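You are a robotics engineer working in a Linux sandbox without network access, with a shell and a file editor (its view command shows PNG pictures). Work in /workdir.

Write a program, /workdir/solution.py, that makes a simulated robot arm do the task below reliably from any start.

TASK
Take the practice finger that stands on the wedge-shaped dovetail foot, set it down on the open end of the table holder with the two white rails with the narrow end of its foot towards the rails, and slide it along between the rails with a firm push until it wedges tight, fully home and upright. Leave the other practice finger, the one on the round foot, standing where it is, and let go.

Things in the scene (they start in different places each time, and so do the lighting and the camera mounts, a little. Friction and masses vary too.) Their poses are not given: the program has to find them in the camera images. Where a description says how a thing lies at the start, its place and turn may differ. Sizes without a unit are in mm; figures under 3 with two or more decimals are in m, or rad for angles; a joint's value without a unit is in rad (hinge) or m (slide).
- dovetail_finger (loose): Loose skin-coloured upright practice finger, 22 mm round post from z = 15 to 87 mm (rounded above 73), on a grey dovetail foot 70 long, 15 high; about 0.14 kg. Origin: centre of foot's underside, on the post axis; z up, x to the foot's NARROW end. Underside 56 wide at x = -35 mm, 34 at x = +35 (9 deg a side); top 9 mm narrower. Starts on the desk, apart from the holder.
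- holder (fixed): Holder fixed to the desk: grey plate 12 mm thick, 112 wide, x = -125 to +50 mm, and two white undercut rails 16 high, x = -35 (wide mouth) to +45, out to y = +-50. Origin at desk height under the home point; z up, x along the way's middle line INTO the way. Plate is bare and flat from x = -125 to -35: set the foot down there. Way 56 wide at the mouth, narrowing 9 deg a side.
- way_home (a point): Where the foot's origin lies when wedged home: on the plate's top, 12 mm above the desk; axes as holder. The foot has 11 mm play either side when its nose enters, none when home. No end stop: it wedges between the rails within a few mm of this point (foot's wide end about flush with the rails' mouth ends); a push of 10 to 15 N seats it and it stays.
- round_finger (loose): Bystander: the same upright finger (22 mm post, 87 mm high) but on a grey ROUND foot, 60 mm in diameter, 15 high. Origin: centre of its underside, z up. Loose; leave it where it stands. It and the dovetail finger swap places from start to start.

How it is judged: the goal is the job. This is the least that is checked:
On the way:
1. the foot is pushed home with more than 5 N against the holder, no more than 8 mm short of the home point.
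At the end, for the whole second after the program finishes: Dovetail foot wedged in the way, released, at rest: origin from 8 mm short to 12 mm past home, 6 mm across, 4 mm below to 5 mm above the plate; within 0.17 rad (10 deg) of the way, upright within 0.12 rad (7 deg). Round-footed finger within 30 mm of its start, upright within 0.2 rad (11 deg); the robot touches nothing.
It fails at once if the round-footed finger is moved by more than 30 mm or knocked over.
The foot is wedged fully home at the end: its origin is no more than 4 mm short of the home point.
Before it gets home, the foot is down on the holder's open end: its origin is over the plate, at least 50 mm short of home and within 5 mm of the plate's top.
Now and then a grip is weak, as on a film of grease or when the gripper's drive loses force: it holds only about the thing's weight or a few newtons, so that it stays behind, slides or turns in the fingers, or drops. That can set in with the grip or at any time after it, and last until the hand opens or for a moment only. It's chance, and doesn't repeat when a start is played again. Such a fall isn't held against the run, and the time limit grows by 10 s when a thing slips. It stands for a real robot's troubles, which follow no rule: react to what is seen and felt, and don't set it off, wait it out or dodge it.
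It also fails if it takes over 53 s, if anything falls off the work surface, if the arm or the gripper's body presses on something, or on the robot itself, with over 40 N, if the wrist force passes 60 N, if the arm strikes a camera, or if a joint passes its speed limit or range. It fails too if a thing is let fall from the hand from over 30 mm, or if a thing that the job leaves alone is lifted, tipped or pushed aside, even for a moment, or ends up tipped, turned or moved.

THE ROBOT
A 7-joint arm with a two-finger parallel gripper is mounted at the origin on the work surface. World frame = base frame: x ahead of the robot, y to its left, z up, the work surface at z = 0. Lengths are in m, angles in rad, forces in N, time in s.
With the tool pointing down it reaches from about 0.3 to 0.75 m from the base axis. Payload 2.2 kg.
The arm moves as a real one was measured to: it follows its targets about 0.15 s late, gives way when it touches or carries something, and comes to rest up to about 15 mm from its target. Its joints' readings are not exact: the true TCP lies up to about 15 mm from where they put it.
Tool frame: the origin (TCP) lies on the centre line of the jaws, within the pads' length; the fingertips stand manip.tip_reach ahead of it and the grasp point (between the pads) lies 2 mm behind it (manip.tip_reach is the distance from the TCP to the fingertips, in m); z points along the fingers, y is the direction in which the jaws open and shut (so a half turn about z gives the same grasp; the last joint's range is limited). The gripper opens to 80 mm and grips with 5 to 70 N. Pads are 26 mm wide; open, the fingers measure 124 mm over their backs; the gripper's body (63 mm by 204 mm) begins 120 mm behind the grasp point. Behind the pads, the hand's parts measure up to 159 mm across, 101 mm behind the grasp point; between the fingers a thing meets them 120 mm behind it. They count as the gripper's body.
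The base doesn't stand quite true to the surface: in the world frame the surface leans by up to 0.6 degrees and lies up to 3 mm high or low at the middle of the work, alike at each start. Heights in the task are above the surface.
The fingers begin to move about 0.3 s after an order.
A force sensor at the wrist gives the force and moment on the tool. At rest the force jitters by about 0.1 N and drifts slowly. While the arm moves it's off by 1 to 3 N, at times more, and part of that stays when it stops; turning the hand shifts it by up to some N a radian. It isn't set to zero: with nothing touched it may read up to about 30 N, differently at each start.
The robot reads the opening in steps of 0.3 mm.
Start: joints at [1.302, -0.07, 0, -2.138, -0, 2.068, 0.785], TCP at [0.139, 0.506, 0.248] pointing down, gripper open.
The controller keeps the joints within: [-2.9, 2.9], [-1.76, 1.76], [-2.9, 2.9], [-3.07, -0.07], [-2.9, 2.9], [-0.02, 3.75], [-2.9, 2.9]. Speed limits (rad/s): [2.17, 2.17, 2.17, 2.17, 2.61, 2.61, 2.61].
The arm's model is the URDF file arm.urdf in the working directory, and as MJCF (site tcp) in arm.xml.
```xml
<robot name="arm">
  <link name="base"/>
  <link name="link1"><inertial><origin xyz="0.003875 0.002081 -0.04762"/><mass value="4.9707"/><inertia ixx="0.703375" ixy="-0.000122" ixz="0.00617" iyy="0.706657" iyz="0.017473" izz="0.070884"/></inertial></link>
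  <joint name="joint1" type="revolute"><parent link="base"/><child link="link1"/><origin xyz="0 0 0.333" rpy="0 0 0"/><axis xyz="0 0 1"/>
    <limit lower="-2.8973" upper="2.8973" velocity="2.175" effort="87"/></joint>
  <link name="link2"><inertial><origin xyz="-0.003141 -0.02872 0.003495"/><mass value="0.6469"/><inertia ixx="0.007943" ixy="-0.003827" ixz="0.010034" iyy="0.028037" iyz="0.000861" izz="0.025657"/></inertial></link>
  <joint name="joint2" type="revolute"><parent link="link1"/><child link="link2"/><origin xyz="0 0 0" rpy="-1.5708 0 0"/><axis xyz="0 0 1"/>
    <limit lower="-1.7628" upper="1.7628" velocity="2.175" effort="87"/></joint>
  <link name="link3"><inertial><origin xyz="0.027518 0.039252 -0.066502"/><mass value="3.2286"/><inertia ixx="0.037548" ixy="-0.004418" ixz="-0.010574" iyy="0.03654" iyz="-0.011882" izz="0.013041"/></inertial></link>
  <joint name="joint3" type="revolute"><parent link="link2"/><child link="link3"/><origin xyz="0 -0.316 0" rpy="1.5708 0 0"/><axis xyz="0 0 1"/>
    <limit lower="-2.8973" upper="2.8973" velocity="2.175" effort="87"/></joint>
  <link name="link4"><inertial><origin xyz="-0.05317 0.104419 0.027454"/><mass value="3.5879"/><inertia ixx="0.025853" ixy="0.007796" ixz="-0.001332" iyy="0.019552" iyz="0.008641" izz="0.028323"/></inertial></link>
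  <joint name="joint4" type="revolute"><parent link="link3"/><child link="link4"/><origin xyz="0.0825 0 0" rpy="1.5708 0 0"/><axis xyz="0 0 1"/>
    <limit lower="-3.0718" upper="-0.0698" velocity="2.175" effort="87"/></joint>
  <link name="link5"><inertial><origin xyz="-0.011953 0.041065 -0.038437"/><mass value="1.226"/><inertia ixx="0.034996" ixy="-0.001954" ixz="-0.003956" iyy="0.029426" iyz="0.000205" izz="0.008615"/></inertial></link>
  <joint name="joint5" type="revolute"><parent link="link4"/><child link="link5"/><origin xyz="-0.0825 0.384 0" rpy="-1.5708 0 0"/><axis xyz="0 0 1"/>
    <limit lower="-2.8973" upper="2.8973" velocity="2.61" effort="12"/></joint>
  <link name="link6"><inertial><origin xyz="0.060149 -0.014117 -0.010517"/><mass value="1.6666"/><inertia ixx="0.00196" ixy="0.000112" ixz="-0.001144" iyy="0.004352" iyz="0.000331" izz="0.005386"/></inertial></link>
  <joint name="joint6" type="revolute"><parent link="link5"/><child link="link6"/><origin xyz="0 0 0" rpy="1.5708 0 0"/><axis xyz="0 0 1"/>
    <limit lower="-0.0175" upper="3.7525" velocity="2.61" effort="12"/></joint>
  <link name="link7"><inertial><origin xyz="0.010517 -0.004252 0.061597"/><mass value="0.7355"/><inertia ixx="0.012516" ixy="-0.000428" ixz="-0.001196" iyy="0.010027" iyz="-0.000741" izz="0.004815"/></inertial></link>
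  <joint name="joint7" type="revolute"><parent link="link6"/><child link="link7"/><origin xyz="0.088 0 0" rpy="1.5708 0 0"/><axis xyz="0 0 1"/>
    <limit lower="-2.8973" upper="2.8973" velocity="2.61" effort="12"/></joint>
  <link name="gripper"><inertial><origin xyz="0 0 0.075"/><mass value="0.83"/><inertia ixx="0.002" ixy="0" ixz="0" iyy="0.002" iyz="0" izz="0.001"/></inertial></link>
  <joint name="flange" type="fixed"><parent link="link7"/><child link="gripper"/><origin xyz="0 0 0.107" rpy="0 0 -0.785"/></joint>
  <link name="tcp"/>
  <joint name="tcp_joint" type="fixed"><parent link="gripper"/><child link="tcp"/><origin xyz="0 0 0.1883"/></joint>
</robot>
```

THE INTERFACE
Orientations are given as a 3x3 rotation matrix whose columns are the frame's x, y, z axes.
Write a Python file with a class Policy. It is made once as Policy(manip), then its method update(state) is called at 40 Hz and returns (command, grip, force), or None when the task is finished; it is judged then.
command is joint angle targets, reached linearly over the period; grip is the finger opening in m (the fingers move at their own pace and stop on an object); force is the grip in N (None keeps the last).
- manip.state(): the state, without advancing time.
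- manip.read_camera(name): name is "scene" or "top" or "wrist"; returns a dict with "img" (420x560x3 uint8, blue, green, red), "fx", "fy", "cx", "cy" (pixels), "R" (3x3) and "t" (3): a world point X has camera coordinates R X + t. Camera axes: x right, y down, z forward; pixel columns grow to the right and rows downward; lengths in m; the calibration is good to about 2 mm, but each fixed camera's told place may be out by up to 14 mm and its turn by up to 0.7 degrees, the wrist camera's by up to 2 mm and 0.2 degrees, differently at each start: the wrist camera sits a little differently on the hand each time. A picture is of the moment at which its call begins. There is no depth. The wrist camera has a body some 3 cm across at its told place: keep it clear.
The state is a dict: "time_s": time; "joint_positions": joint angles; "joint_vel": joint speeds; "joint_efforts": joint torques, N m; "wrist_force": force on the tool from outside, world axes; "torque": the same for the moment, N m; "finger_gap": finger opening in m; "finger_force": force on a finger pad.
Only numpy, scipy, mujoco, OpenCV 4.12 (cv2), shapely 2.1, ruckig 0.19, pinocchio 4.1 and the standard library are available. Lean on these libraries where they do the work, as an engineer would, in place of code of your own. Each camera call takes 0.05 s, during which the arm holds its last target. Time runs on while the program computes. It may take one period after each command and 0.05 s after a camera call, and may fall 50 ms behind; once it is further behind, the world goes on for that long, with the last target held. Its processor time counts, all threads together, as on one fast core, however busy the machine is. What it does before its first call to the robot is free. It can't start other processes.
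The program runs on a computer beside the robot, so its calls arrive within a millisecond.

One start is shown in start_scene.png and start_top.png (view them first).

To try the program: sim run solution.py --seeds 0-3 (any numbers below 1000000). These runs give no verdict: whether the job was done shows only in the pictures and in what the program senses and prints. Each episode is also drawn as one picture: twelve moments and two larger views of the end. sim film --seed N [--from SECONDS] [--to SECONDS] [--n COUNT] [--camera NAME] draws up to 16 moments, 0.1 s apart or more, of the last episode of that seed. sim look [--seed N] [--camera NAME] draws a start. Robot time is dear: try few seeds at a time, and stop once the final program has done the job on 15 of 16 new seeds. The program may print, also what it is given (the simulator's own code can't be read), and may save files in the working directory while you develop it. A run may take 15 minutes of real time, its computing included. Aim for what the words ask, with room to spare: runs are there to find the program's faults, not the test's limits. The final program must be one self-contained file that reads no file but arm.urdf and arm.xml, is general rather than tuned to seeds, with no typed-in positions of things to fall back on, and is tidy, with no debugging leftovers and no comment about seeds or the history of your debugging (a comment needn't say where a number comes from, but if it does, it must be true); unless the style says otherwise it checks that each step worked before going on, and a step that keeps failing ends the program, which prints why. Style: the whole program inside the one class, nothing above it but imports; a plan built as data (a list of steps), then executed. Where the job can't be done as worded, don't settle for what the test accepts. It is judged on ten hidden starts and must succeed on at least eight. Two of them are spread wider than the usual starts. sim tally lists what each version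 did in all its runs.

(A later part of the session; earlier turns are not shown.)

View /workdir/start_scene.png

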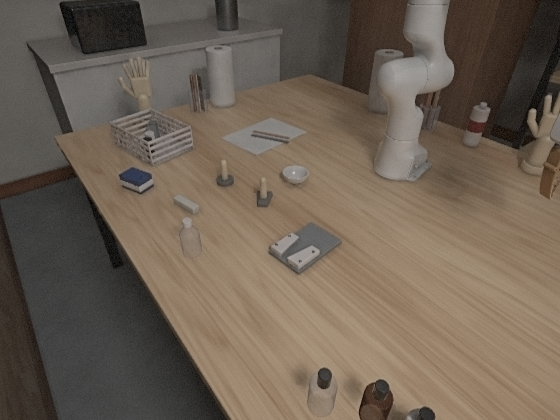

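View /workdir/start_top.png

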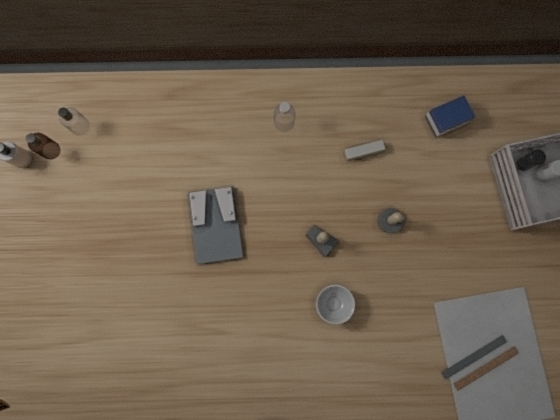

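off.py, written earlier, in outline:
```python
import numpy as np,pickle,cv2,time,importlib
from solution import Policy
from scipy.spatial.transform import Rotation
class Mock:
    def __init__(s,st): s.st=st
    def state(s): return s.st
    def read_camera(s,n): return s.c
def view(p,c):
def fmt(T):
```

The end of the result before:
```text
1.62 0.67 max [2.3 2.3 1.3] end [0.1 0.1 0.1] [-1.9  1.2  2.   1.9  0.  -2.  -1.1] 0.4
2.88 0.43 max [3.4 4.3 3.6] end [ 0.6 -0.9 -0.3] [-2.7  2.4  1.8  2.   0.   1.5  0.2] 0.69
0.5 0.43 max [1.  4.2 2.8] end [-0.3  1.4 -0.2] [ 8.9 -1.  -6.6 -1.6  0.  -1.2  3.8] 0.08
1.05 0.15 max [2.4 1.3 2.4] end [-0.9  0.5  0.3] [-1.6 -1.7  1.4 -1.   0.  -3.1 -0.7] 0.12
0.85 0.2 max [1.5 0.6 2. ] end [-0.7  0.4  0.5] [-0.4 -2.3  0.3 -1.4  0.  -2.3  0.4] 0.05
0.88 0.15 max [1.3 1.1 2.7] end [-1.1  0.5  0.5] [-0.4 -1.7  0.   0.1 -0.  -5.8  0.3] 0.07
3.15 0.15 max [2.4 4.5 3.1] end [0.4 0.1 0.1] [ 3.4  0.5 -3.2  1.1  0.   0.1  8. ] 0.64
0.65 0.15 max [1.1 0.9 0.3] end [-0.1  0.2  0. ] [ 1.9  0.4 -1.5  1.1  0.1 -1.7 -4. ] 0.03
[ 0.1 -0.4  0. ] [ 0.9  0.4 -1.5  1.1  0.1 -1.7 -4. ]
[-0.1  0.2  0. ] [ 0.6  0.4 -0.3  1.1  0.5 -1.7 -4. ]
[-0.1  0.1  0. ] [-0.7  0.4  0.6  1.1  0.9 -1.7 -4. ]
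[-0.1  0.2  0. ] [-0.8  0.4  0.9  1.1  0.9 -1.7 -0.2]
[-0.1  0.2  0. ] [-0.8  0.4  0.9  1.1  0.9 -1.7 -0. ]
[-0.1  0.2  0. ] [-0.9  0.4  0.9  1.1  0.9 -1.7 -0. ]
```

```bash
cd /workdir; cat > devtail.py <<'E'

import pickle, time as _t, os
Base = Policy
def _fmt(T):
    return f"{np.round(T[:3,3]*1e3,1)} yaw {np.degrees(np.arctan2(T[1,0],T[0,0])):.2f} up {np.round(np.degrees(T[:2,2]),2)}"
class Policy(Base):
    def __init__(s, m):
        s.L=[];s.V=[];s.step='';s.t0=0;s.count={}
        super().__init__(m)
        def wrap(n,f):
            def g():
                s.step=n;s.t0=s.now;s.count[n]=s.count.get(n,0)+1
                if VERBOSE: print(f'--{s.now:.2f} {n}')
                return (yield from f())
            return g
        s.plan=[(p[0],wrap(p[0],p[1]))+tuple(p[2:]) for p in s.plan]
    def look(s,camera='wrist'):
        v=super().look(camera)
        s.V.append(dict({k:v[k] for k in('img','fx','fy','cx','cy','R','t')},st=s.state,name=camera,step=s.step,holder=None if s.holder is None else s.holder.copy(),in_hand=s.in_hand,fits=[]))
        return v
    def fit(s,v,kind,guess,*a,**k):
        r=super().fit(v,kind,guess,*a,**k)
        s.V[-1]['fits'].append((kind,guess.copy(),r[0].copy(),r[1]))
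        if VERBOSE>1:
            T=r[0]
            print(f'  {s.now:.2f} #{len(s.V)-1}',kind,_fmt(T),round(r[1],2),'| vs guess',_fmt(np.linalg.inv(guess)@T))
        return r
    def update(s,st):
        try: r=super().update(st)
        except Exception:
            import traceback;print(traceback.format_exc());r=None
        if r is not None:
            r=inject(s,r)
            s.L.append(dict(st,pose=s.pose.copy(),cmd=r[0],step=s.step,wrench=s.wrench.copy(),zero=getattr(s,'zero',None),holder=s.holder,in_hand=s.in_hand,tool=s.tool()))
        if r is None or (s.now>52.5 and not hasattr(s,'dumped')):
            s.dumped=1
            n=f'/workdir/data/{TAG}_{int(s.surveyed[0][0]*1e3)}_{int(s.surveyed[0][1]*1e3)}.pkl';print(n)
            pickle.dump((s.L,s.V),open(n,'wb'))
            if hasattr(s,'seat'): print('seat',_fmt(s.seat))
        return r
def inject(s,r): return r
E
cat > dev.sh <<'E'
# dev.sh tag seeds verbose [inject file]
(cat solution.py; echo "TAG='$1'; VERBOSE=$3"; cat devtail.py; [ -n "$4" ] && cat $4) > dev.py
sim run dev.py --seeds $2
E
bash dev.sh a 1 2
```

```text
seed 1: ran (22.0 s, 0.05 s of it while the program computed)
  peaks (forces smoothed over 0.04 s; joint_speed as a share of its limit): {'wrist_N': 13.64, 'joint_speed': 0.41}
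  printed:
    --0.00 survey
    --0.03 locate holder
      1.82 #1 holder [516.4 243.2  15.6] yaw 19.01 up [-1.35  0.18] 1.0 | vs guess [0.5 0.9 3.6] yaw 1.88 up [-1.23  0.57]
    --1.82 locate finger
      3.73 #2 dovetail [ 463.7 -223.1   -5.7] yaw 4.44 up [-0.08  0.58] 0.87 | vs guess [-0.7 -0.4 -9.3] yaw 4.44 up [-0.08  0.58]
    --3.73 grasp
      5.50 #3 dovetail [ 465.  -220.4   -1.7] yaw 4.73 up [-0.13  0.64] 0.8 | vs guess [1.4 2.5 3.9] yaw 0.29 up [-0.04  0.06]
      7.53 #4 dovetail [ 464.2 -219.7    3.5] yaw 4.70 up [-0.08  0.64] 0.74 | vs guess [-0.7  0.7  5.2] yaw -0.04 up [ 0.04 -0.  ]
    --7.53 lift
      8.55 #5 dovetail [ 456.2 -215.7   -1.3] yaw 5.17 up [-0.25 -0.22] 0.77 | vs guess [ -5.8   3.1 -26.6] yaw 0.41 up [-0.41 -0.7 ]
    --8.55 carry
      8.88 #6 dovetail [ 454.1 -211.5   -2.5] yaw 5.27 up [-0.23 -0.13] 0.76 | vs guess [ -5.8   3.2 -26.4] yaw 0.24 up [-0.21 -0.64]
      9.18 #7 dovetail [ 432.  -172.2   -1.8] yaw 6.80 up [-0.18 -0.21] 0.79 | vs guess [ -5.7   3.1 -26.1] yaw 0.34 up [-0.27 -0.67]
      9.50 #8 dovetail [ 399.8 -116.3   -1.7] yaw 8.40 up [-0.32 -0.42] 0.81 | vs guess [ -5.8   3.2 -26.7] yaw 0.37 up [-0.16 -1.03]
      9.80 #9 dovetail [386.6 -58.6  -1.4] yaw 10.20 up [-0.65 -0.58] 0.79 | vs guess [ -5.7   3.1 -25.8] yaw 0.34 up [-0.31 -1.08]
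      10.12 #10 dovetail [390.4   5.1  -2.2] yaw 11.98 up [-0.58  0.06] 0.6 | vs guess [ -5.8   3.2 -26.7] yaw 0.18 up [-0.05 -0.35]
      10.43 #11 dovetail [389.7  66.5  -1.7] yaw 13.93 up [-0.38 -0.21] 0.62 | vs guess [ -5.8   3.2 -27. ] yaw 0.14 up [ 0.38 -0.61]
      10.75 #12 dovetail [390.8 132.3  -4.3] yaw 16.01 up [-0.72 -0.22] 0.53 | vs guess [ -6.    3.2 -28. ] yaw 0.22 up [ 0.22 -0.41]
      11.05 #13 dovetail [407.7 189.8  23.9] yaw 17.82 up [-1.33 -0.07] 0.13 | vs guess [ 2.3  0.  -0.2] yaw 0.19 up [ 0. -0.]
      11.38 #14 dovetail [431.8 214.4  23.6] yaw 23.38 up [-1.15 -0.06] 0.14 | vs guess [ 2.6 -0.2  0.3] yaw 4.78 up [-0.04 -0.1 ]
    --11.47 set down
      11.72 #15 holder [513.5 246.2  15.5] yaw 19.26 up [-1.53 -0.38] 1.0 | vs guess [-1.8  3.8 -0.1] yaw 0.24 up [-0.36 -0.48]
      12.68 #16 holder [513.4 246.2  15.3] yaw 19.25 up [-1.54 -0.35] 1.0 | vs guess [-0.1 -0.  -0.2] yaw -0.01 up [0.   0.03]
    --13.85 push home
    --18.35 let go
    --20.50 check seat
    /workdir/data/a_495_260.pkl
seed 1 drawn, picture: /workdir/pics/film_5_1.png
1 run
```

```bash
cd /workdir; cat > show.py <<'E'
from off import *
import sys
L,V=pickle.load(open(sys.argv[1],'rb'));idx=[int(a) for a in sys.argv[2:]] or range(len(V))
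p=Policy(Mock(L[0]));O=[]
for i in idx:
    c=V[i];v=view(p,c);p.holder=c['holder'];p.in_hand=c['in_hand']
    im=draw(p,v,[(f[0],f[2]) for f in c['fits']])[0:700,260:860].copy()
    cv2.putText(im,f"{i} {c['step']} {c['st']['time_s']:.1f}",(5,25),0,.8,(0,255,255),2);O.append(im)
while len(O)%4:O.append(O[0]*0)
cv2.imwrite('m.png',np.vstack([np.hstack(O[i:i+4]) for i in range(0,len(O),4)]))
E
cat > trace.py <<'E'
from off import *
import sys
np.set_printoptions(precision=2,suppress=True,linewidth=200)
L,V=pickle.load(open(sys.argv[1],'rb'));a,b,k=map(float,sys.argv[2:5])
for l in L[::int(k)]:
    if a<=l['time_s']<=b:
        H=l['holder'];A=H[:3,:3].T;z=l['zero'] if l['zero'] is not None else np.r_[L[0]['wrist_force'],L[0]['torque']]
        T=np.linalg.inv(H)@l['tool']@(l['in_hand'] if l['in_hand'] is not None else np.diag([1,-1,-1,1]))
        print(f"{l['time_s']:.2f} {l['step'][:5]}",fmt(T),'F',A@(l['wrist_force']-z[:3]),A@(l['torque']-z[3:]),'u',A@l['wrench'][:3],(A@l['wrench'][3:]),round(l['finger_gap']*1e3,1),round(l['finger_force'],1))
E
python show.py data/a_495_260.pkl 3 4 5 13 17 18 19 21;python trace.py data/a_495_260.pkl 6.4 8.6 4; python trace.py data/a_495_260.pkl 11 20 5
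```

View /workdir/m.png

View /workdir/pics/film_5_1.png

```text
6.45 grasp [-198.67 -422.67   24.41] yaw -14.40 up [1.19, -0.51] F [-0.83  0.41 -0.  ] [ 0.19  0.07 -0.08] u [0. 0. 0.] [0. 0. 0.] 65.1 0.0
6.55 grasp [-198.67 -422.67   24.4 ] yaw -14.40 up [1.19, -0.52] F [-0.83  0.46  0.03] [ 0.19  0.07 -0.06] u [0. 0. 0.] [0. 0. 0.] 65.1 0.0
6.65 grasp [-198.67 -422.68   24.41] yaw -14.39 up [1.19, -0.51] F [-0.89  0.44  0.06] [ 0.19  0.07 -0.07] u [0. 0. 0.] [0. 0. 0.] 65.1 0.0
6.75 grasp [-198.66 -422.68   24.41] yaw -14.40 up [1.19, -0.51] F [-0.72  0.51  0.08] [ 0.19  0.04 -0.07] u [0. 0. 0.] [0. 0. 0.] 62.7 0.0
6.85 grasp [-198.68 -422.69   24.41] yaw -14.40 up [1.19, -0.51] F [-0.82  0.48  0.09] [ 0.2   0.07 -0.06] u [0. 0. 0.] [0. 0. 0.] 54.2 0.0
6.95 grasp [-198.67 -422.69   24.42] yaw -14.39 up [1.19, -0.51] F [-0.76  0.48 -0.02] [ 0.18  0.07 -0.08] u [0. 0. 0.] [0. 0. 0.] 44.2 0.0
7.05 grasp [-198.68 -422.68   24.4 ] yaw -14.40 up [1.19, -0.51] F [-0.78  0.36 -0.01] [ 0.19  0.07 -0.08] u [0. 0. 0.] [0. 0. 0.] 34.2 0.0
7.15 grasp [-198.64 -422.69   24.43] yaw -14.39 up [1.18, -0.51] F [-0.77  0.45  0.16] [ 0.19  0.05 -0.08] u [0. 0. 0.] [0. 0. 0.] 24.2 0.0
7.25 grasp [-198.62 -422.8    24.51] yaw -14.40 up [1.18, -0.5] F [-1.05 -0.03  0.94] [ 0.01  0.16 -0.07] u [0. 0. 0.] [0. 0. 0.] 19.4 45.0
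7.35 grasp [-198.65 -422.82   24.5 ] yaw -14.40 up [1.18, -0.5] F [-1.12  0.03  1.03] [ 0.05  0.13 -0.07] u [0. 0. 0.] [0. 0. 0.] 19.4 45.0
7.45 grasp [-198.63 -422.8    24.5 ] yaw -14.40 up [1.18, -0.51] F [-0.86  0.09  0.89] [ 0.08  0.12 -0.08] u [0. 0. 0.] [0. 0. 0.] 19.4 45.0
7.60 lift [-200.36 -420.53  -12.41] yaw -14.31 up [1.35, 0.02] F [-0.87  0.19  0.96] [ 0.09  0.12 -0.07] u [0. 0. 0.] [0. 0. 0.] 19.4 45.0
7.70 lift [-200.35 -420.54  -12.4 ] yaw -14.30 up [1.34, 0.02] F [-0.86  0.04  0.88] [ 0.09  0.12 -0.08] u [0. 0. 0.] [0. 0. 0.] 19.4 45.0
7.80 lift [-201.31 -419.6   -12.04] yaw -14.30 up [1.51, -0.14] F [-1.35  0.26 -1.17] [ 0.19  0.07 -0.08] u [0. 0. 0.] [0. 0. 0.] 19.4 45.0
7.90 lift [-202.13 -418.76   -9.75] yaw -14.30 up [1.66, -0.29] F [-1.07  0.43 -2.21] [ 0.2   0.09 -0.09] u [0. 0. 0.] [0. 0. 0.] 19.4 45.0
8.00 lift [-201.52 -419.28   -4.49] yaw -14.31 up [1.56, -0.2] F [-1.05  0.96 -1.49] [ 0.19  0.06 -0.08] u [0. 0. 0.] [0. 0. 0.] 19.4 45.0
8.10 lift [-200.56 -420.14    2.31] yaw -14.31 up [1.39, -0.04] F [-1.29  0.82 -1.1 ] [ 0.16  0.04 -0.1 ] u [0. 0. 0.] [0. 0. 0.] 19.4 45.0
8.20 lift [-200.37 -420.25    7.85] yaw -14.31 up [1.35, 0.0] F [-0.28  1.18 -1.72] [ 0.17  0.05 -0.06] u [0. 0. 0.] [0. 0. 0.] 19.4 45.0
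8.30 lift [-200.63 -419.65   10.01] yaw -14.29 up [1.41, -0.06] F [-1.02  0.71 -0.83] [ 0.17  0.08 -0.08] u [0. 0. 0.] [0. 0. 0.] 19.4 45.0
8.40 lift [-200.95 -418.91    9.67] yaw -14.25 up [1.47, -0.13] F [-0.55  0.18 -1.68] [ 0.18  0.06 -0.06] u [0. 0. 0.] [0. 0. 0.] 19.4 45.0
8.50 lift [-201.1  -418.58    9.48] yaw -14.24 up [1.49, -0.16] F [-0.63  0.39 -1.86] [ 0.2   0.06 -0.08] u [0. 0. 0.] [0. 0. 0.] 19.4 45.0
11.12 carry [-110.46   -7.09   12.04] yaw -0.96 up [-0.16, -0.23] F [ 0.02  1.31 -1.81] [ 0.28  0.02 -0.1 ] u [0. 0. 0.] [0. 0. 0.] 19.4 45.0
11.25 carry [-97.33  -0.85  11.51] yaw -0.57 up [-0.0, -0.22] F [ 1.27  1.35 -1.14] [ 0.35 -0.08 -0.11] u [0. 0. 0.] [0. 0. 0.] 19.4 45.0
11.38 carry [-91.79   0.46   9.55] yaw -0.42 up [0.15, -0.2] F [ 0.33  0.5  -1.46] [ 0.2   0.01 -0.09] u [0. 0. 0.] [0. 0. 0.] 19.4 45.0
11.55 set d [-90.86   0.34   8.65] yaw -0.29 up [0.19, -0.12] F [-0.6  -0.03 -1.43] [ 0.16  0.09 -0.09] u [0. 0. 0.] [0. 0. 0.] 19.4 45.0
11.68 set d [-90.79   0.11   8.67] yaw -0.16 up [0.17, -0.04] F [-0.84 -0.07 -1.8 ] [ 0.17  0.1  -0.09] u [0. 0. 0.] [0. 0. 0.] 19.4 45.0
11.85 set d [-88.16  -3.43   9.76] yaw -0.26 up [0.44, 0.5] F [-0.91  0.05 -1.35] [ 0.16  0.09 -0.11] u [0. 0. 0.] [0. 0. 0.] 19.4 45.0
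11.97 set d [-87.28  -3.35  10.15] yaw -0.16 up [0.34, 0.49] F [-0.91 -0.76 -1.56] [ 0.18  0.14 -0.12] u [0. 0. 0.] [0. 0. 0.] 19.4 45.0
12.10 set d [-85.61  -3.13  10.59] yaw 0.14 up [0.06, 0.46] F [-0.07  0.31 -2.08] [ 0.18  0.11 -0.1 ] u [0. 0. 0.] [0. 0. 0.] 19.4 45.0
12.22 set d [-84.91  -3.02   9.4 ] yaw 0.26 up [-0.05, 0.44] F [-0.62  0.51 -0.89] [ 0.17  0.11 -0.1 ] u [0. 0. 0.] [0. 0. 0.] 19.4 45.0
12.35 set d [-85.    -2.49   6.56] yaw 0.25 up [-0.04, 0.39] F [-0.2  -0.23 -2.05] [ 0.16  0.11 -0.1 ] u [0. 0. 0.] [0. 0. 0.] 19.4 45.0
12.47 set d [-85.73  -1.57   5.07] yaw 0.32 up [0.08, 0.37] F [-1.21  0.22 -1.55] [ 0.14  0.19 -0.09] u [0. 0. 0.] [0. 0. 0.] 19.4 45.0
12.60 set d [-84.53  -1.     5.77] yaw 0.36 up [-0.04, 0.35] F [-0.59  0.58 -1.29] [ 0.18  0.11 -0.09] u [0. 0. 0.] [0. 0. 0.] 19.4 45.0
12.78 set d [-83.02  -0.75   6.76] yaw 0.33 up [-0.17, 0.28] F [-0.85  0.19 -1.45] [ 0.14  0.15 -0.12] u [0. 0. 0.] [0. 0. 0.] 19.4 45.0
12.90 set d [-83.02  -0.72   6.75] yaw 0.30 up [-0.16, 0.26] F [-0.5   0.34 -1.51] [ 0.15  0.12 -0.1 ] u [0. 0. 0.] [0. 0. 0.] 19.4 45.0
13.03 set d [-83.06  -0.48   6.76] yaw 0.18 up [-0.15, 0.19] F [-1.    0.4  -1.46] [ 0.16  0.14 -0.11] u [0. 0. 0.] [0. 0. 0.] 19.4 45.0
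13.15 set d [-83.09  -0.16   6.76] yaw -0.02 up [-0.14, 0.08] F [-0.74  0.33 -1.5 ] [ 0.15  0.12 -0.1 ] u [0. 0. 0.] [0. 0. 0.] 19.4 45.0
13.32 set d [-83.38   0.05   6.38] yaw -0.15 up [-0.08, 0.01] F [-0.4   0.4  -1.72] [ 0.15  0.12 -0.11] u [0. 0. 0.] [0. 0. 0.] 19.4 45.0
13.45 set d [-83.72   0.03   5.89] yaw -0.15 up [-0.02, 0.01] F [-0.24 -0.3   0.12] [-0.    0.    0.01] u [0. 0. 0.] [0. 0. 0.] 19.4 45.0
13.57 set d [-83.96   0.03   5.51] yaw -0.08 up [0.02, 0.01] F [0.47 0.04 1.81] [ 0.   -0.12  0.  ] u [0. 0. 0.] [0. 0. 0.] 19.4 45.0
13.70 set d [-84.39   0.01   3.88] yaw -0.08 up [0.12, 0.01] F [-1.23 -0.45  6.44] [-0.17  0.56  0.  ] u [0. 0. 0.] [0. 0. 0.] 19.4 45.0
13.82 set d [-84.24   0.04   4.  ] yaw -0.08 up [0.11, 0.01] F [-0.06  0.03  3.66] [-0.05  0.18  0.01] u [0. 0. 0.] [0. 0. 0.] 19.4 45.0
14.00 push  [-84.16   0.06   4.05] yaw -0.07 up [0.1, 0.01] F [-0.51 -0.12  3.09] [-0.06  0.33 -0.  ] u [ 0.   -0.01  0.19] [ 0. -0.  0.] 19.4 45.0
14.12 push  [-83.31   0.17   4.04] yaw 0.03 up [0.1, 0.0] F [-0.6  -0.1   2.63] [-0.06  0.33  0.  ] u [-0.   -0.04  0.09] [ 0. -0.  0.] 19.4 45.0
14.25 push  [-80.85   0.59   3.95] yaw 0.22 up [0.19, -0.02] F [-0.99 -0.52  3.64] [-0.08  0.33  0.01] u [-0.   -0.13  0.19] [ 0.   -0.    0.01] 19.4 45.0
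14.38 push  [-76.49   0.93   3.88] yaw 0.38 up [0.22, -0.05] F [-1.24  0.18  2.89] [-0.02  0.28  0.01] u [-0.   -0.11  0.14] [ 0.   -0.    0.01] 19.4 45.0
14.50 push  [-71.29   0.75   3.76] yaw 0.46 up [0.22, -0.06] F [-0.81  0.99  1.33] [-0.03  0.25 -0.01] u [ 0.    0.11 -0.16] [ 0.   -0.    0.01] 19.4 45.0
14.62 push  [-66.39   0.75   3.64] yaw 0.48 up [0.24, -0.06] F [-0.33  0.26  2.74] [-0.08  0.28 -0.01] u [ 0.    0.26 -0.37] [ 0.   -0.    0.01] 19.4 45.0
14.75 push  [-61.62   1.16   3.54] yaw 0.50 up [0.26, -0.07] F [-0.41 -0.33  2.19] [-0.05  0.28  0.  ] u [ 0.    0.18 -0.51] [ 0.   -0.    0.01] 19.4 45.0
14.88 push  [-56.78   1.33   3.42] yaw 0.51 up [0.27, -0.08] F [-0.66 -0.4   3.22] [-0.06  0.29 -0.01] u [ 0.    0.1  -0.58] [ 0.   -0.    0.01] 19.4 45.0
15.00 push  [-51.85   1.3    3.33] yaw 0.50 up [0.28, -0.08] F [-0.5  -0.75  3.2 ] [-0.04  0.28 -0.01] u [-0.   -0.03 -0.67] [ 0.   -0.    0.01] 19.4 45.0
15.12 push  [-46.94   1.2    3.2 ] yaw 0.49 up [0.29, -0.08] F [-1.06 -0.32  2.47] [-0.05  0.29  0.01] u [-0.   -0.16 -0.77] [ 0.   -0.    0.01] 19.4 45.0
15.25 push  [-41.97   1.09   3.12] yaw 0.48 up [0.3, -0.08] F [-0.88  0.12  2.13] [-0.05  0.28  0.01] u [-0.   -0.24 -1.07] [ 0.   -0.    0.02] 19.4 45.0
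15.38 push  [-37.14   1.03   2.99] yaw 0.48 up [0.32, -0.08] F [-0.25 -1.14  2.49] [-0.06  0.3   0.  ] u [-0.   -0.28 -1.28] [ 0.   -0.    0.02] 19.4 45.0
15.50 push  [-32.35   1.07   2.88] yaw 0.48 up [0.35, -0.08] F [-0.55 -0.09  2.59] [-0.05  0.31 -0.  ] u [-0.   -0.39 -1.25] [ 0.   -0.    0.02] 19.4 45.0
15.62 push  [-27.43   1.04   2.76] yaw 0.48 up [0.36, -0.08] F [-1.46  0.15  2.43] [-0.06  0.31 -0.01] u [-0.   -0.33 -1.39] [ 0.   -0.    0.02] 19.4 45.0
15.75 push  [-23.45   0.54   2.62] yaw 0.42 up [0.5, -0.07] F [-1.12  0.01  1.77] [-0.28  0.46 -0.03] u [-0.   -0.47 -1.55] [ 0.   -0.    0.01] 19.4 45.0
15.88 push  [-20.1    0.01   2.48] yaw 0.34 up [0.62, -0.06] F [-2.03 -1.36  3.23] [-0.44  0.62 -0.02] u [-0.   -0.76 -1.64] [ 0. -0.  0.] 19.4 45.0
16.00 push  [-17.54  -0.4    2.4 ] yaw 0.27 up [0.74, -0.05] F [-1.97 -2.09  3.39] [-0.56  0.66 -0.02] u [-0.   -1.27 -1.56] [-0.  0. -0.] 19.4 45.0
16.12 push  [-15.06  -0.84   2.34] yaw 0.19 up [0.78, -0.04] F [-2.42 -1.77  2.66] [-0.59  0.64 -0.03] u [-0.   -1.8  -1.59] [-0.    0.   -0.01] 19.4 45.0
16.25 push  [-12.73  -1.28   2.28] yaw 0.12 up [0.78, -0.04] F [-1.95 -1.15  2.73] [-0.55  0.62 -0.01] u [-0.   -2.16 -1.55] [-0.    0.   -0.02] 19.4 45.0
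16.38 push  [-10.68  -1.66   2.22] yaw 0.07 up [0.77, -0.03] F [-1.9  -1.46  3.38] [-0.55  0.63 -0.04] u [-0.   -2.53 -1.51] [-0.    0.   -0.02] 19.4 45.0
16.50 push  [-8.93 -1.98  2.2 ] yaw 0.03 up [0.75, -0.02] F [-2.02 -1.38  2.84] [-0.48  0.59 -0.02] u [ 1.81 -2.95 -1.54] [-0.    0.   -0.03] 19.4 45.0
16.62 push  [-6.5  -2.45  2.26] yaw -0.04 up [0.64, -0.01] F [-1.52 -1.35  0.95] [-0.5   0.47 -0.02] u [ 4.85 -3.33 -1.98] [-0.    0.   -0.04] 19.4 45.0
16.75 push  [-2.56 -2.97  2.15] yaw -0.12 up [0.46, -0.0] F [-7.67 -0.17  7.14] [-0.44  2.72 -0.02] u [ 7.54 -3.54 -2.21] [-0.    0.   -0.04] 19.4 45.0
16.88 push  [-2.47 -2.95  2.24] yaw -0.12 up [0.49, 0.0] F [-8.55 -0.24  3.04] [-0.26  2.76 -0.  ] u [ 9.07 -3.58 -2.06] [-0.    0.   -0.05] 19.4 45.0
17.00 push  [-2.31 -2.94  2.3 ] yaw -0.12 up [0.48, 0.0] F [-10.17  -0.46   2.96] [-0.35  3.26 -0.02] u [10.2  -3.71 -2.11] [-0.    0.   -0.06] 19.4 45.0
17.12 push  [-2.29 -2.95  2.3 ] yaw -0.12 up [0.48, 0.0] F [-10.82  -0.31   2.97] [-0.33  3.45 -0.02] u [11.   -3.87 -2.15] [-0.    0.   -0.07] 19.4 45.0
17.25 push  [-2.25 -2.97  2.32] yaw -0.12 up [0.47, 0.0] F [-10.75  -0.16   2.8 ] [-0.23  3.44 -0.02] u [11.8  -3.95 -2.21] [-0.    0.   -0.08] 19.4 45.0
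17.38 push  [-2.19 -2.97  2.36] yaw -0.12 up [0.47, 0.0] F [-11.13  -0.01   2.09] [-0.21  3.5  -0.02] u [12.54 -3.95 -2.39] [-0.    0.   -0.08] 19.4 45.0
17.50 push  [-2.17 -2.95  2.38] yaw -0.12 up [0.47, 0.0] F [-11.33   0.06   1.65] [-0.18  3.58 -0.02] u [13.23 -3.93 -2.73] [-0.    0.   -0.09] 19.4 45.0
17.62 push  [-2.14 -2.96  2.41] yaw -0.12 up [0.46, 0.0] F [-11.55   0.2    1.22] [-0.17  3.62 -0.01] u [13.88 -3.91 -3.24] [-0.    0.   -0.09] 19.4 45.0
17.75 push  [-2.12 -2.95  2.41] yaw -0.12 up [0.46, -0.0] F [-11.67  -0.01   1.2 ] [-0.16  3.72 -0.01] u [14.47 -3.86 -3.84] [-0.   0.  -0.1] 19.4 45.0
17.88 push  [-2.06 -2.97  2.42] yaw -0.12 up [0.45, 0.0] F [-12.35   0.05   1.19] [-0.16  3.85 -0.01] u [14.96 -3.81 -4.43] [-0.   0.  -0.1] 19.4 45.0
18.00 push  [-2.05 -2.96  2.42] yaw -0.12 up [0.45, -0.0] F [-12.58   0.21   1.62] [-0.19  3.97 -0.03] u [15.34 -3.76 -4.94] [-0.    0.   -0.11] 19.4 45.0
18.12 push  [-2.   -2.97  2.42] yaw -0.12 up [0.44, -0.0] F [-13.     0.05   1.97] [-0.21  4.11 -0.  ] u [15.63 -3.73 -5.29] [-0.    0.   -0.11] 19.4 45.0
18.25 push  [-2.01 -2.94  2.42] yaw -0.12 up [0.44, -0.0] F [-13.23  -0.06   2.38] [-0.21  4.19  0.  ] u [15.84 -3.71 -5.55] [-0.    0.   -0.11] 19.4 45.0
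18.43 let g [-2.   -2.98  2.42] yaw -0.12 up [0.44, -0.0] F [-13.61   0.1    2.61] [-0.2   4.25 -0.01] u [14.87 -3.46 -5.28] [-0.    0.   -0.11] 19.4 45.0
18.55 let g [-1.99 -2.96  2.41] yaw -0.12 up [0.44, -0.0] F [-13.75   0.11   3.18] [-0.2  4.3  0. ] u [ 9.56 -2.22 -3.39] [-0.    0.   -0.07] 19.4 45.0
18.68 let g [-2.22 -2.98  2.26] yaw -0.12 up [0.46, 0.0] F [-11.9   -0.07   5.78] [-0.2   3.78 -0.  ] u [ 4.25 -0.99 -1.51] [-0.    0.   -0.03] 19.4 45.0
18.80 let g [-2.55 -2.87  2.14] yaw -0.11 up [0.51, 0.0] F [-7.22 -1.42  5.5 ] [-0.63  2.45 -0.04] u [0. 0. 0.] [0. 0. 0.] 19.4 45.0
18.93 let g [-2.78 -2.81  2.08] yaw -0.10 up [0.55, 0.0] F [-3.59 -2.19  4.05] [-0.89  1.38 -0.04] u [0. 0. 0.] [0. 0. 0.] 19.4 45.0
19.05 let g [-2.81 -2.81  2.06] yaw -0.10 up [0.55, 0.0] F [-3.55 -2.04  4.02] [-0.9   1.39 -0.07] u [0. 0. 0.] [0. 0. 0.] 19.4 45.0
19.18 let g [-2.83 -2.19  2.09] yaw -0.05 up [0.55, -0.02] F [-0.99 -0.59  1.83] [-0.05 -0.01 -0.  ] u [0. 0. 0.] [0. 0. 0.] 23.3 0.0
19.30 let g [-2.25  0.    2.61] yaw 0.13 up [0.48, -0.09] F [ 0.08 -0.03  1.34] [ 0.03 -0.03  0.02] u [0. 0. 0.] [0. 0. 0.] 35.1 0.0
19.43 let g [-0.39 -1.7  39.68] yaw 0.06 up [0.42, -0.65] F [ 0.28 -0.23  1.63] [ 0.01 -0.02 -0.01] u [0. 0. 0.] [0. 0. 0.] 47.6 0.0
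19.60 let g [-0.15 -1.69 39.86] yaw 0.06 up [0.4, -0.65] F [-0.44 -0.27  1.48] [-0.01  0.04 -0.  ] u [0. 0. 0.] [0. 0. 0.] 63.3 0.0
19.73 let g [ 3.97 -1.26 45.19] yaw 0.06 up [-0.12, -0.71] F [-0.27 -0.12  0.95] [-0.   -0.01  0.01] u [0. 0. 0.] [0. 0. 0.] 64.8 0.0
19.85 let g [ 5.73 -1.04 58.77] yaw 0.08 up [-0.11, -0.72] F [ 0.05 -0.1   0.51] [-0.   -0.03 -0.02] u [0. 0. 0.] [0. 0. 0.] 64.8 0.0
19.98 let g [ 3.19 -1.01 78.83] yaw 0.12 up [0.56, -0.66] F [-1.05  0.23  1.73] [-0.03 -0.01  0.01] u [0. 0. 0.] [0. 0. 0.] 65.1 0.0
```

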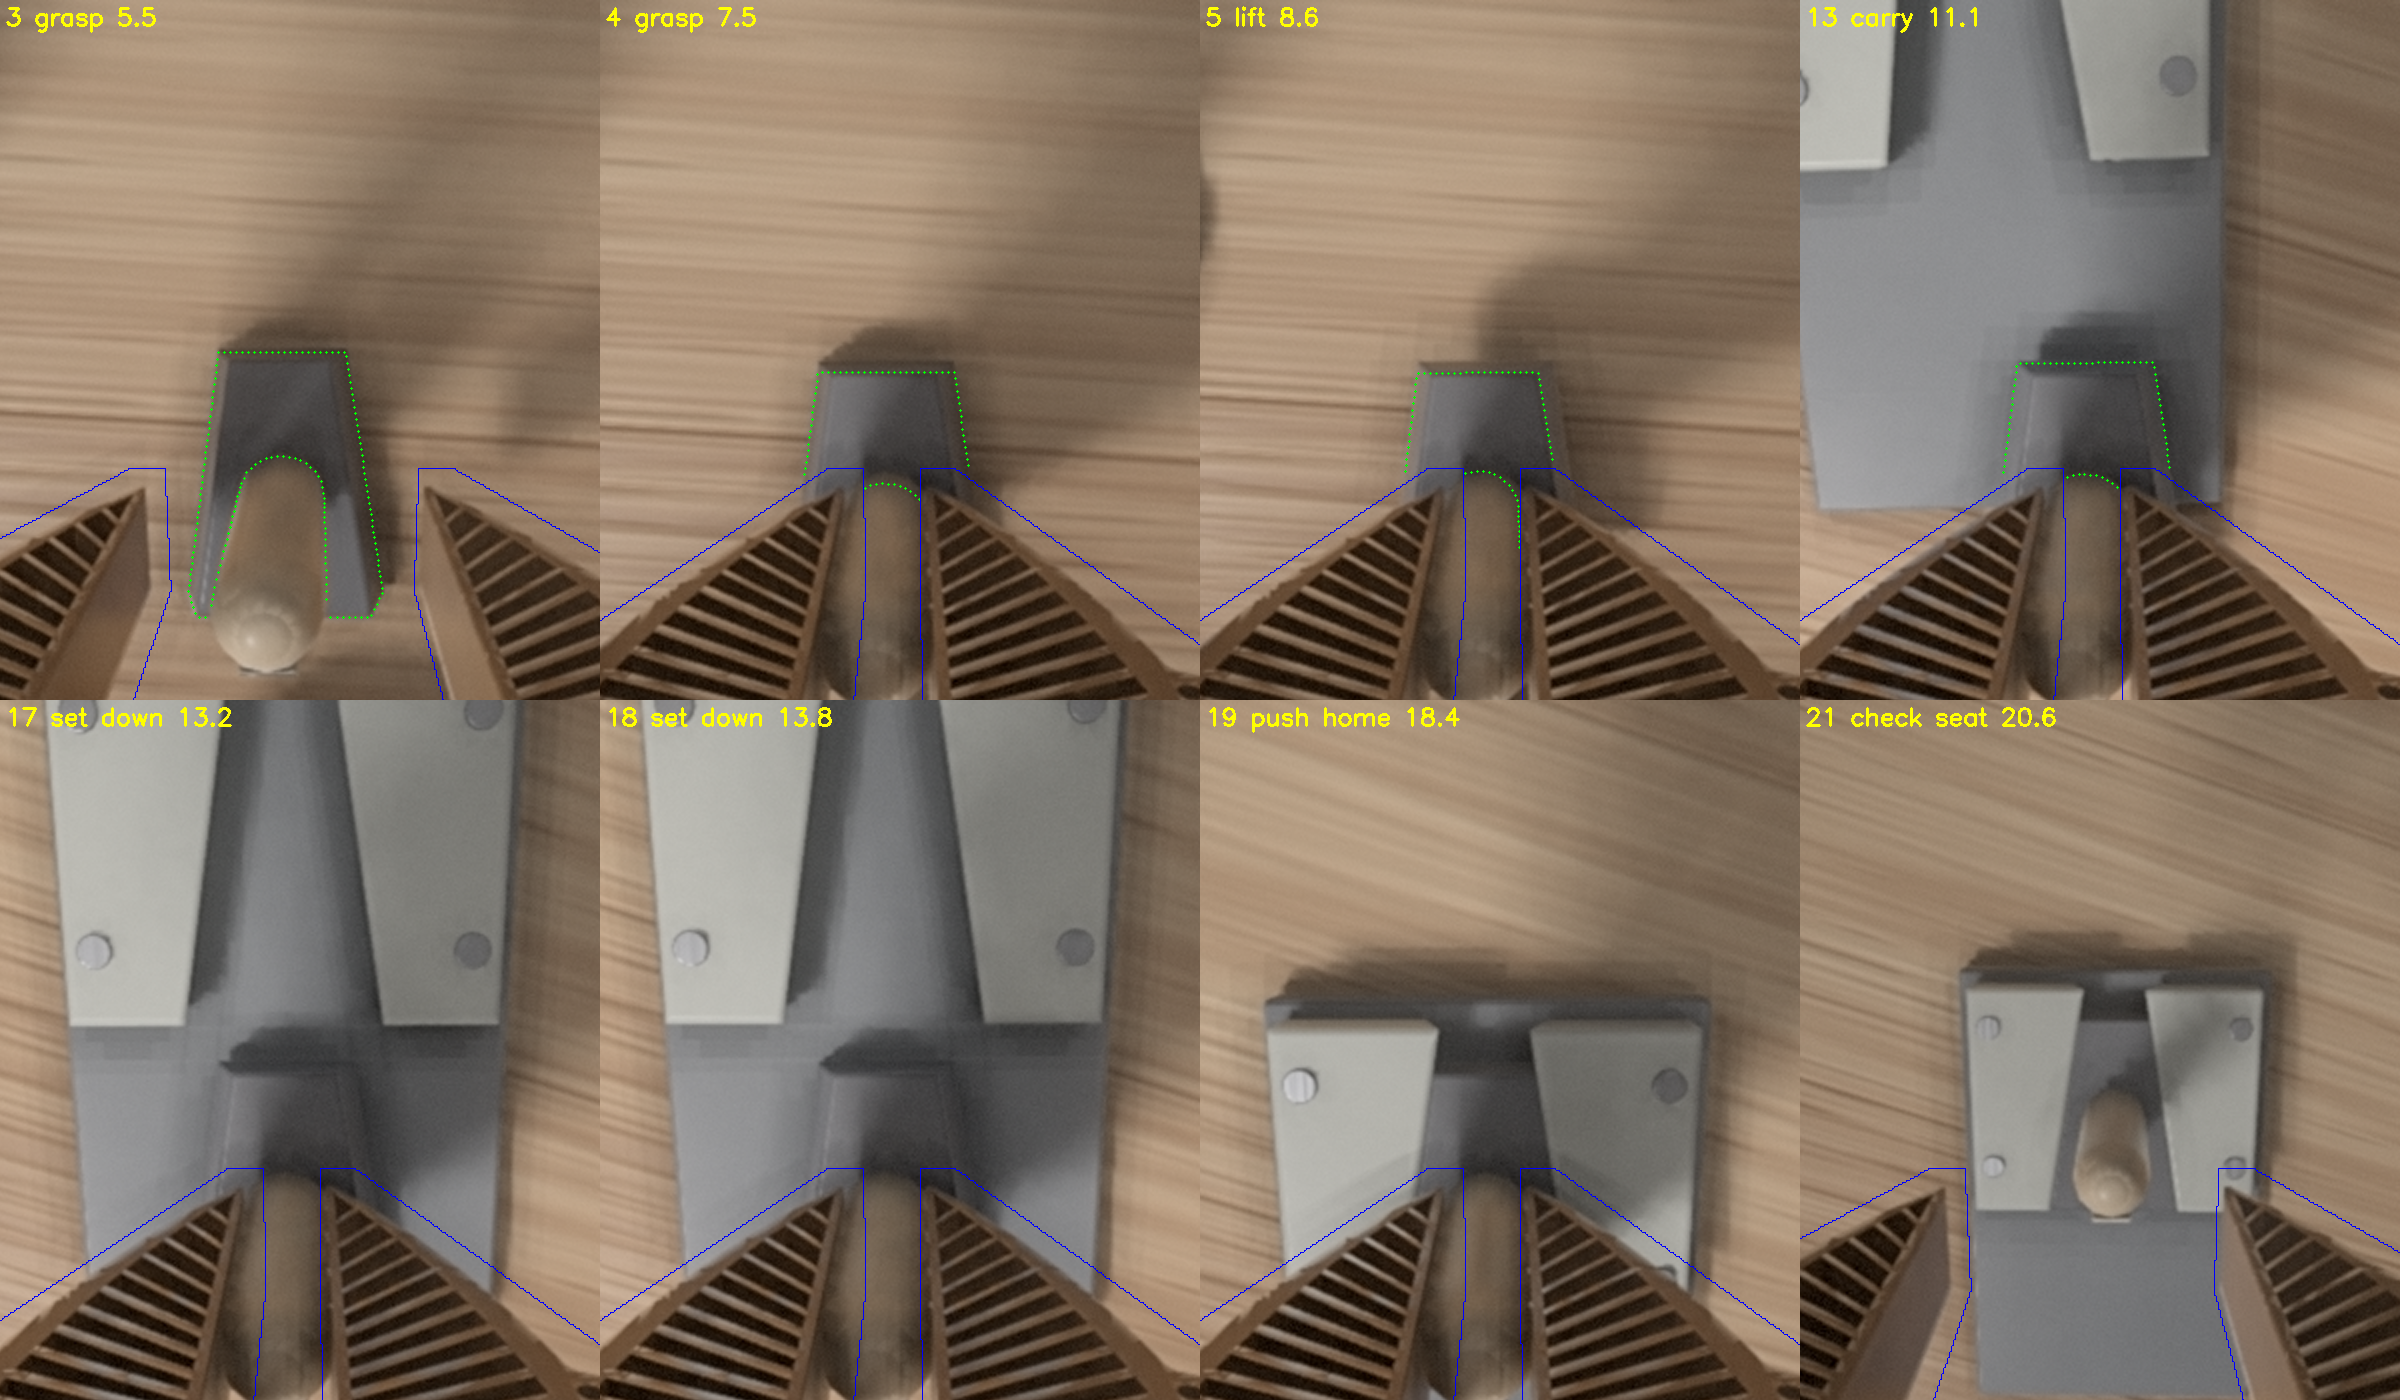

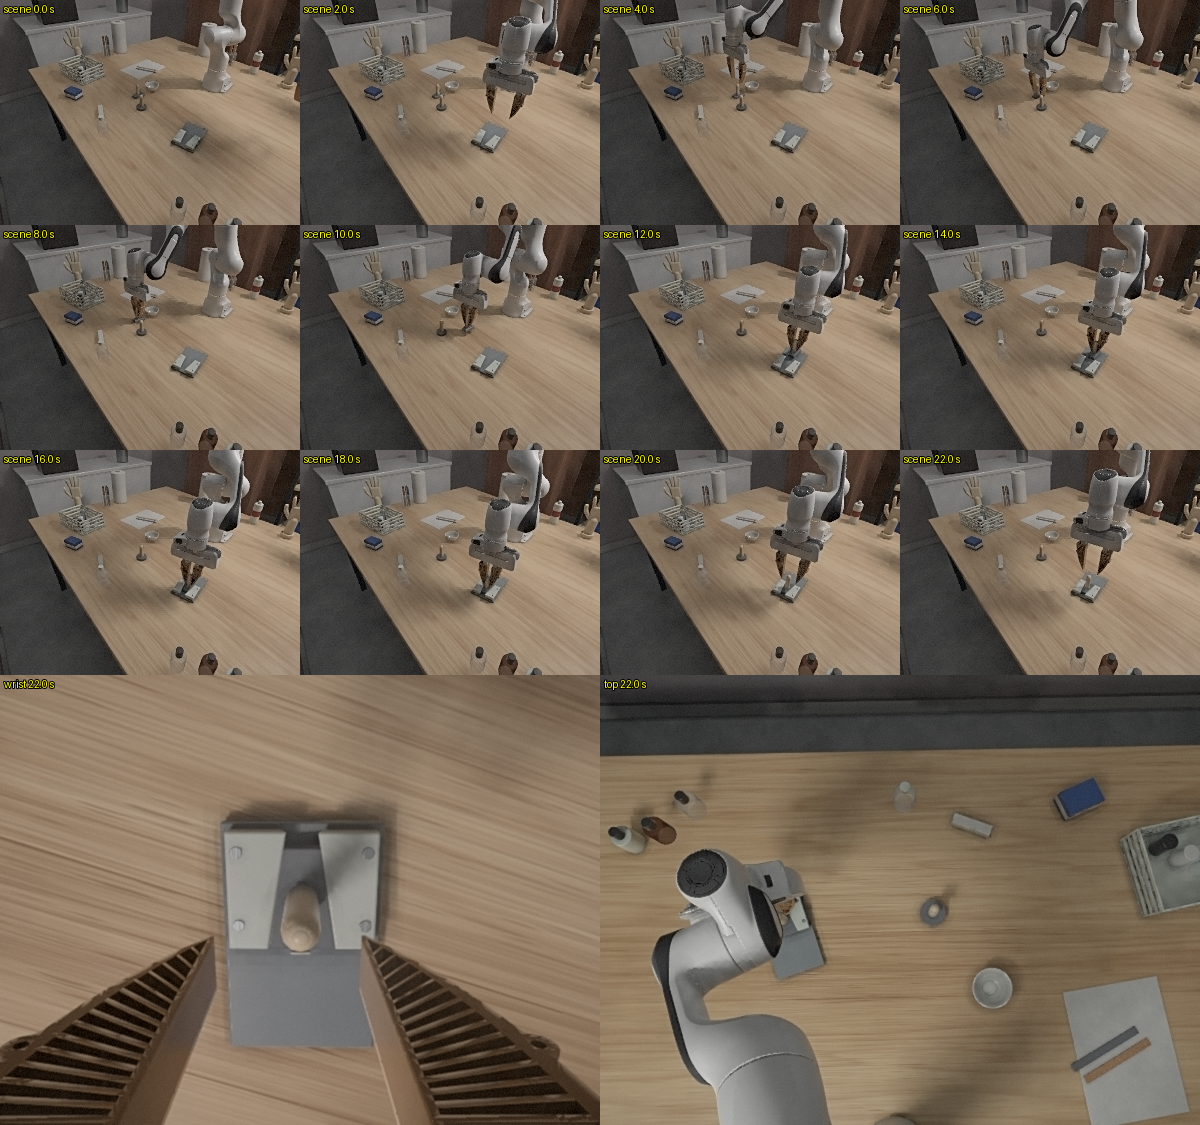

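```bash
cd /workdir; cat > t4.py <<'E'
from off import *
L,V=pickle.load(open('data/a_495_260.pkl','rb'))
p=Policy(Mock(L[0]));O=[]
for i in (3,4,5,10,13,18,21):
    v=view(p,V[i]);s=np.s_[150:290,215:335]
    r=[v['img'][s]]+[cv2.cvtColor(np.uint8(np.clip(a[s]*255,0,255)),8) for a in(v['warmth']*2.2+.15,v['light']*.9,v['grey'])]
    O.append(cv2.resize(np.vstack(r),None,fx=2.6,fy=2.6,interpolation=cv2.INTER_CUBIC))
    if i in(4,5,13,18): print(i,np.round(v['warmth'][172:250:3,272:280].mean(1)*100),np.round(v['light'][172:250:3,272:280].mean(1)*100),sep='\n')
cv2.imwrite('m.png',np.hstack(O))
E
python t4.py
```

View /workdir/m.png

```text
4
[25. 24. 23. 19. 14.  8.  3.  3.  3.  3.  3.  3.  3.  3.  3.  3.  3.  4.  3.  3.  4.  7. 14. 19. 22. 26.]
[63. 65. 65. 56. 61. 64. 73. 73. 71. 69. 66. 63. 63. 61. 58. 56. 55. 54. 52. 46. 43. 44. 54. 60. 66. 71.]
5
[26. 26. 25. 23. 18.  9.  3.  3.  3.  3.  3.  3.  3.  3.  3.  3.  3.  3.  3.  3.  4.  7. 13. 18. 22. 25.]
[70. 72. 71. 68. 67. 64. 73. 73. 71. 68. 66. 64. 63. 60. 57. 54. 54. 53. 50. 45. 43. 43. 52. 59. 65. 70.]
13
[-1. -1. -1. -1. -1. -1. -0.  0.  0.  0.  1.  1.  1.  1.  1.  2.  2.  2.  2.  2.  2.  4.  9. 14. 17. 20.]
[47. 45. 45. 47. 50. 53. 59. 59. 58. 56. 53. 52. 51. 51. 49. 48. 47. 46. 43. 39. 37. 37. 44. 50. 57. 63.]
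18
[-1. -1. -1. -1. -1. -1. -0. -0.  0.  0.  0.  1.  1.  1.  1.  1.  2.  2.  2.  2.  2.  4.  9. 13. 15. 18.]
[52. 48. 48. 45. 47. 53. 60. 60. 58. 56. 54. 53. 52. 51. 50. 48. 47. 46. 44. 41. 38. 37. 45. 52. 59. 66.]
```

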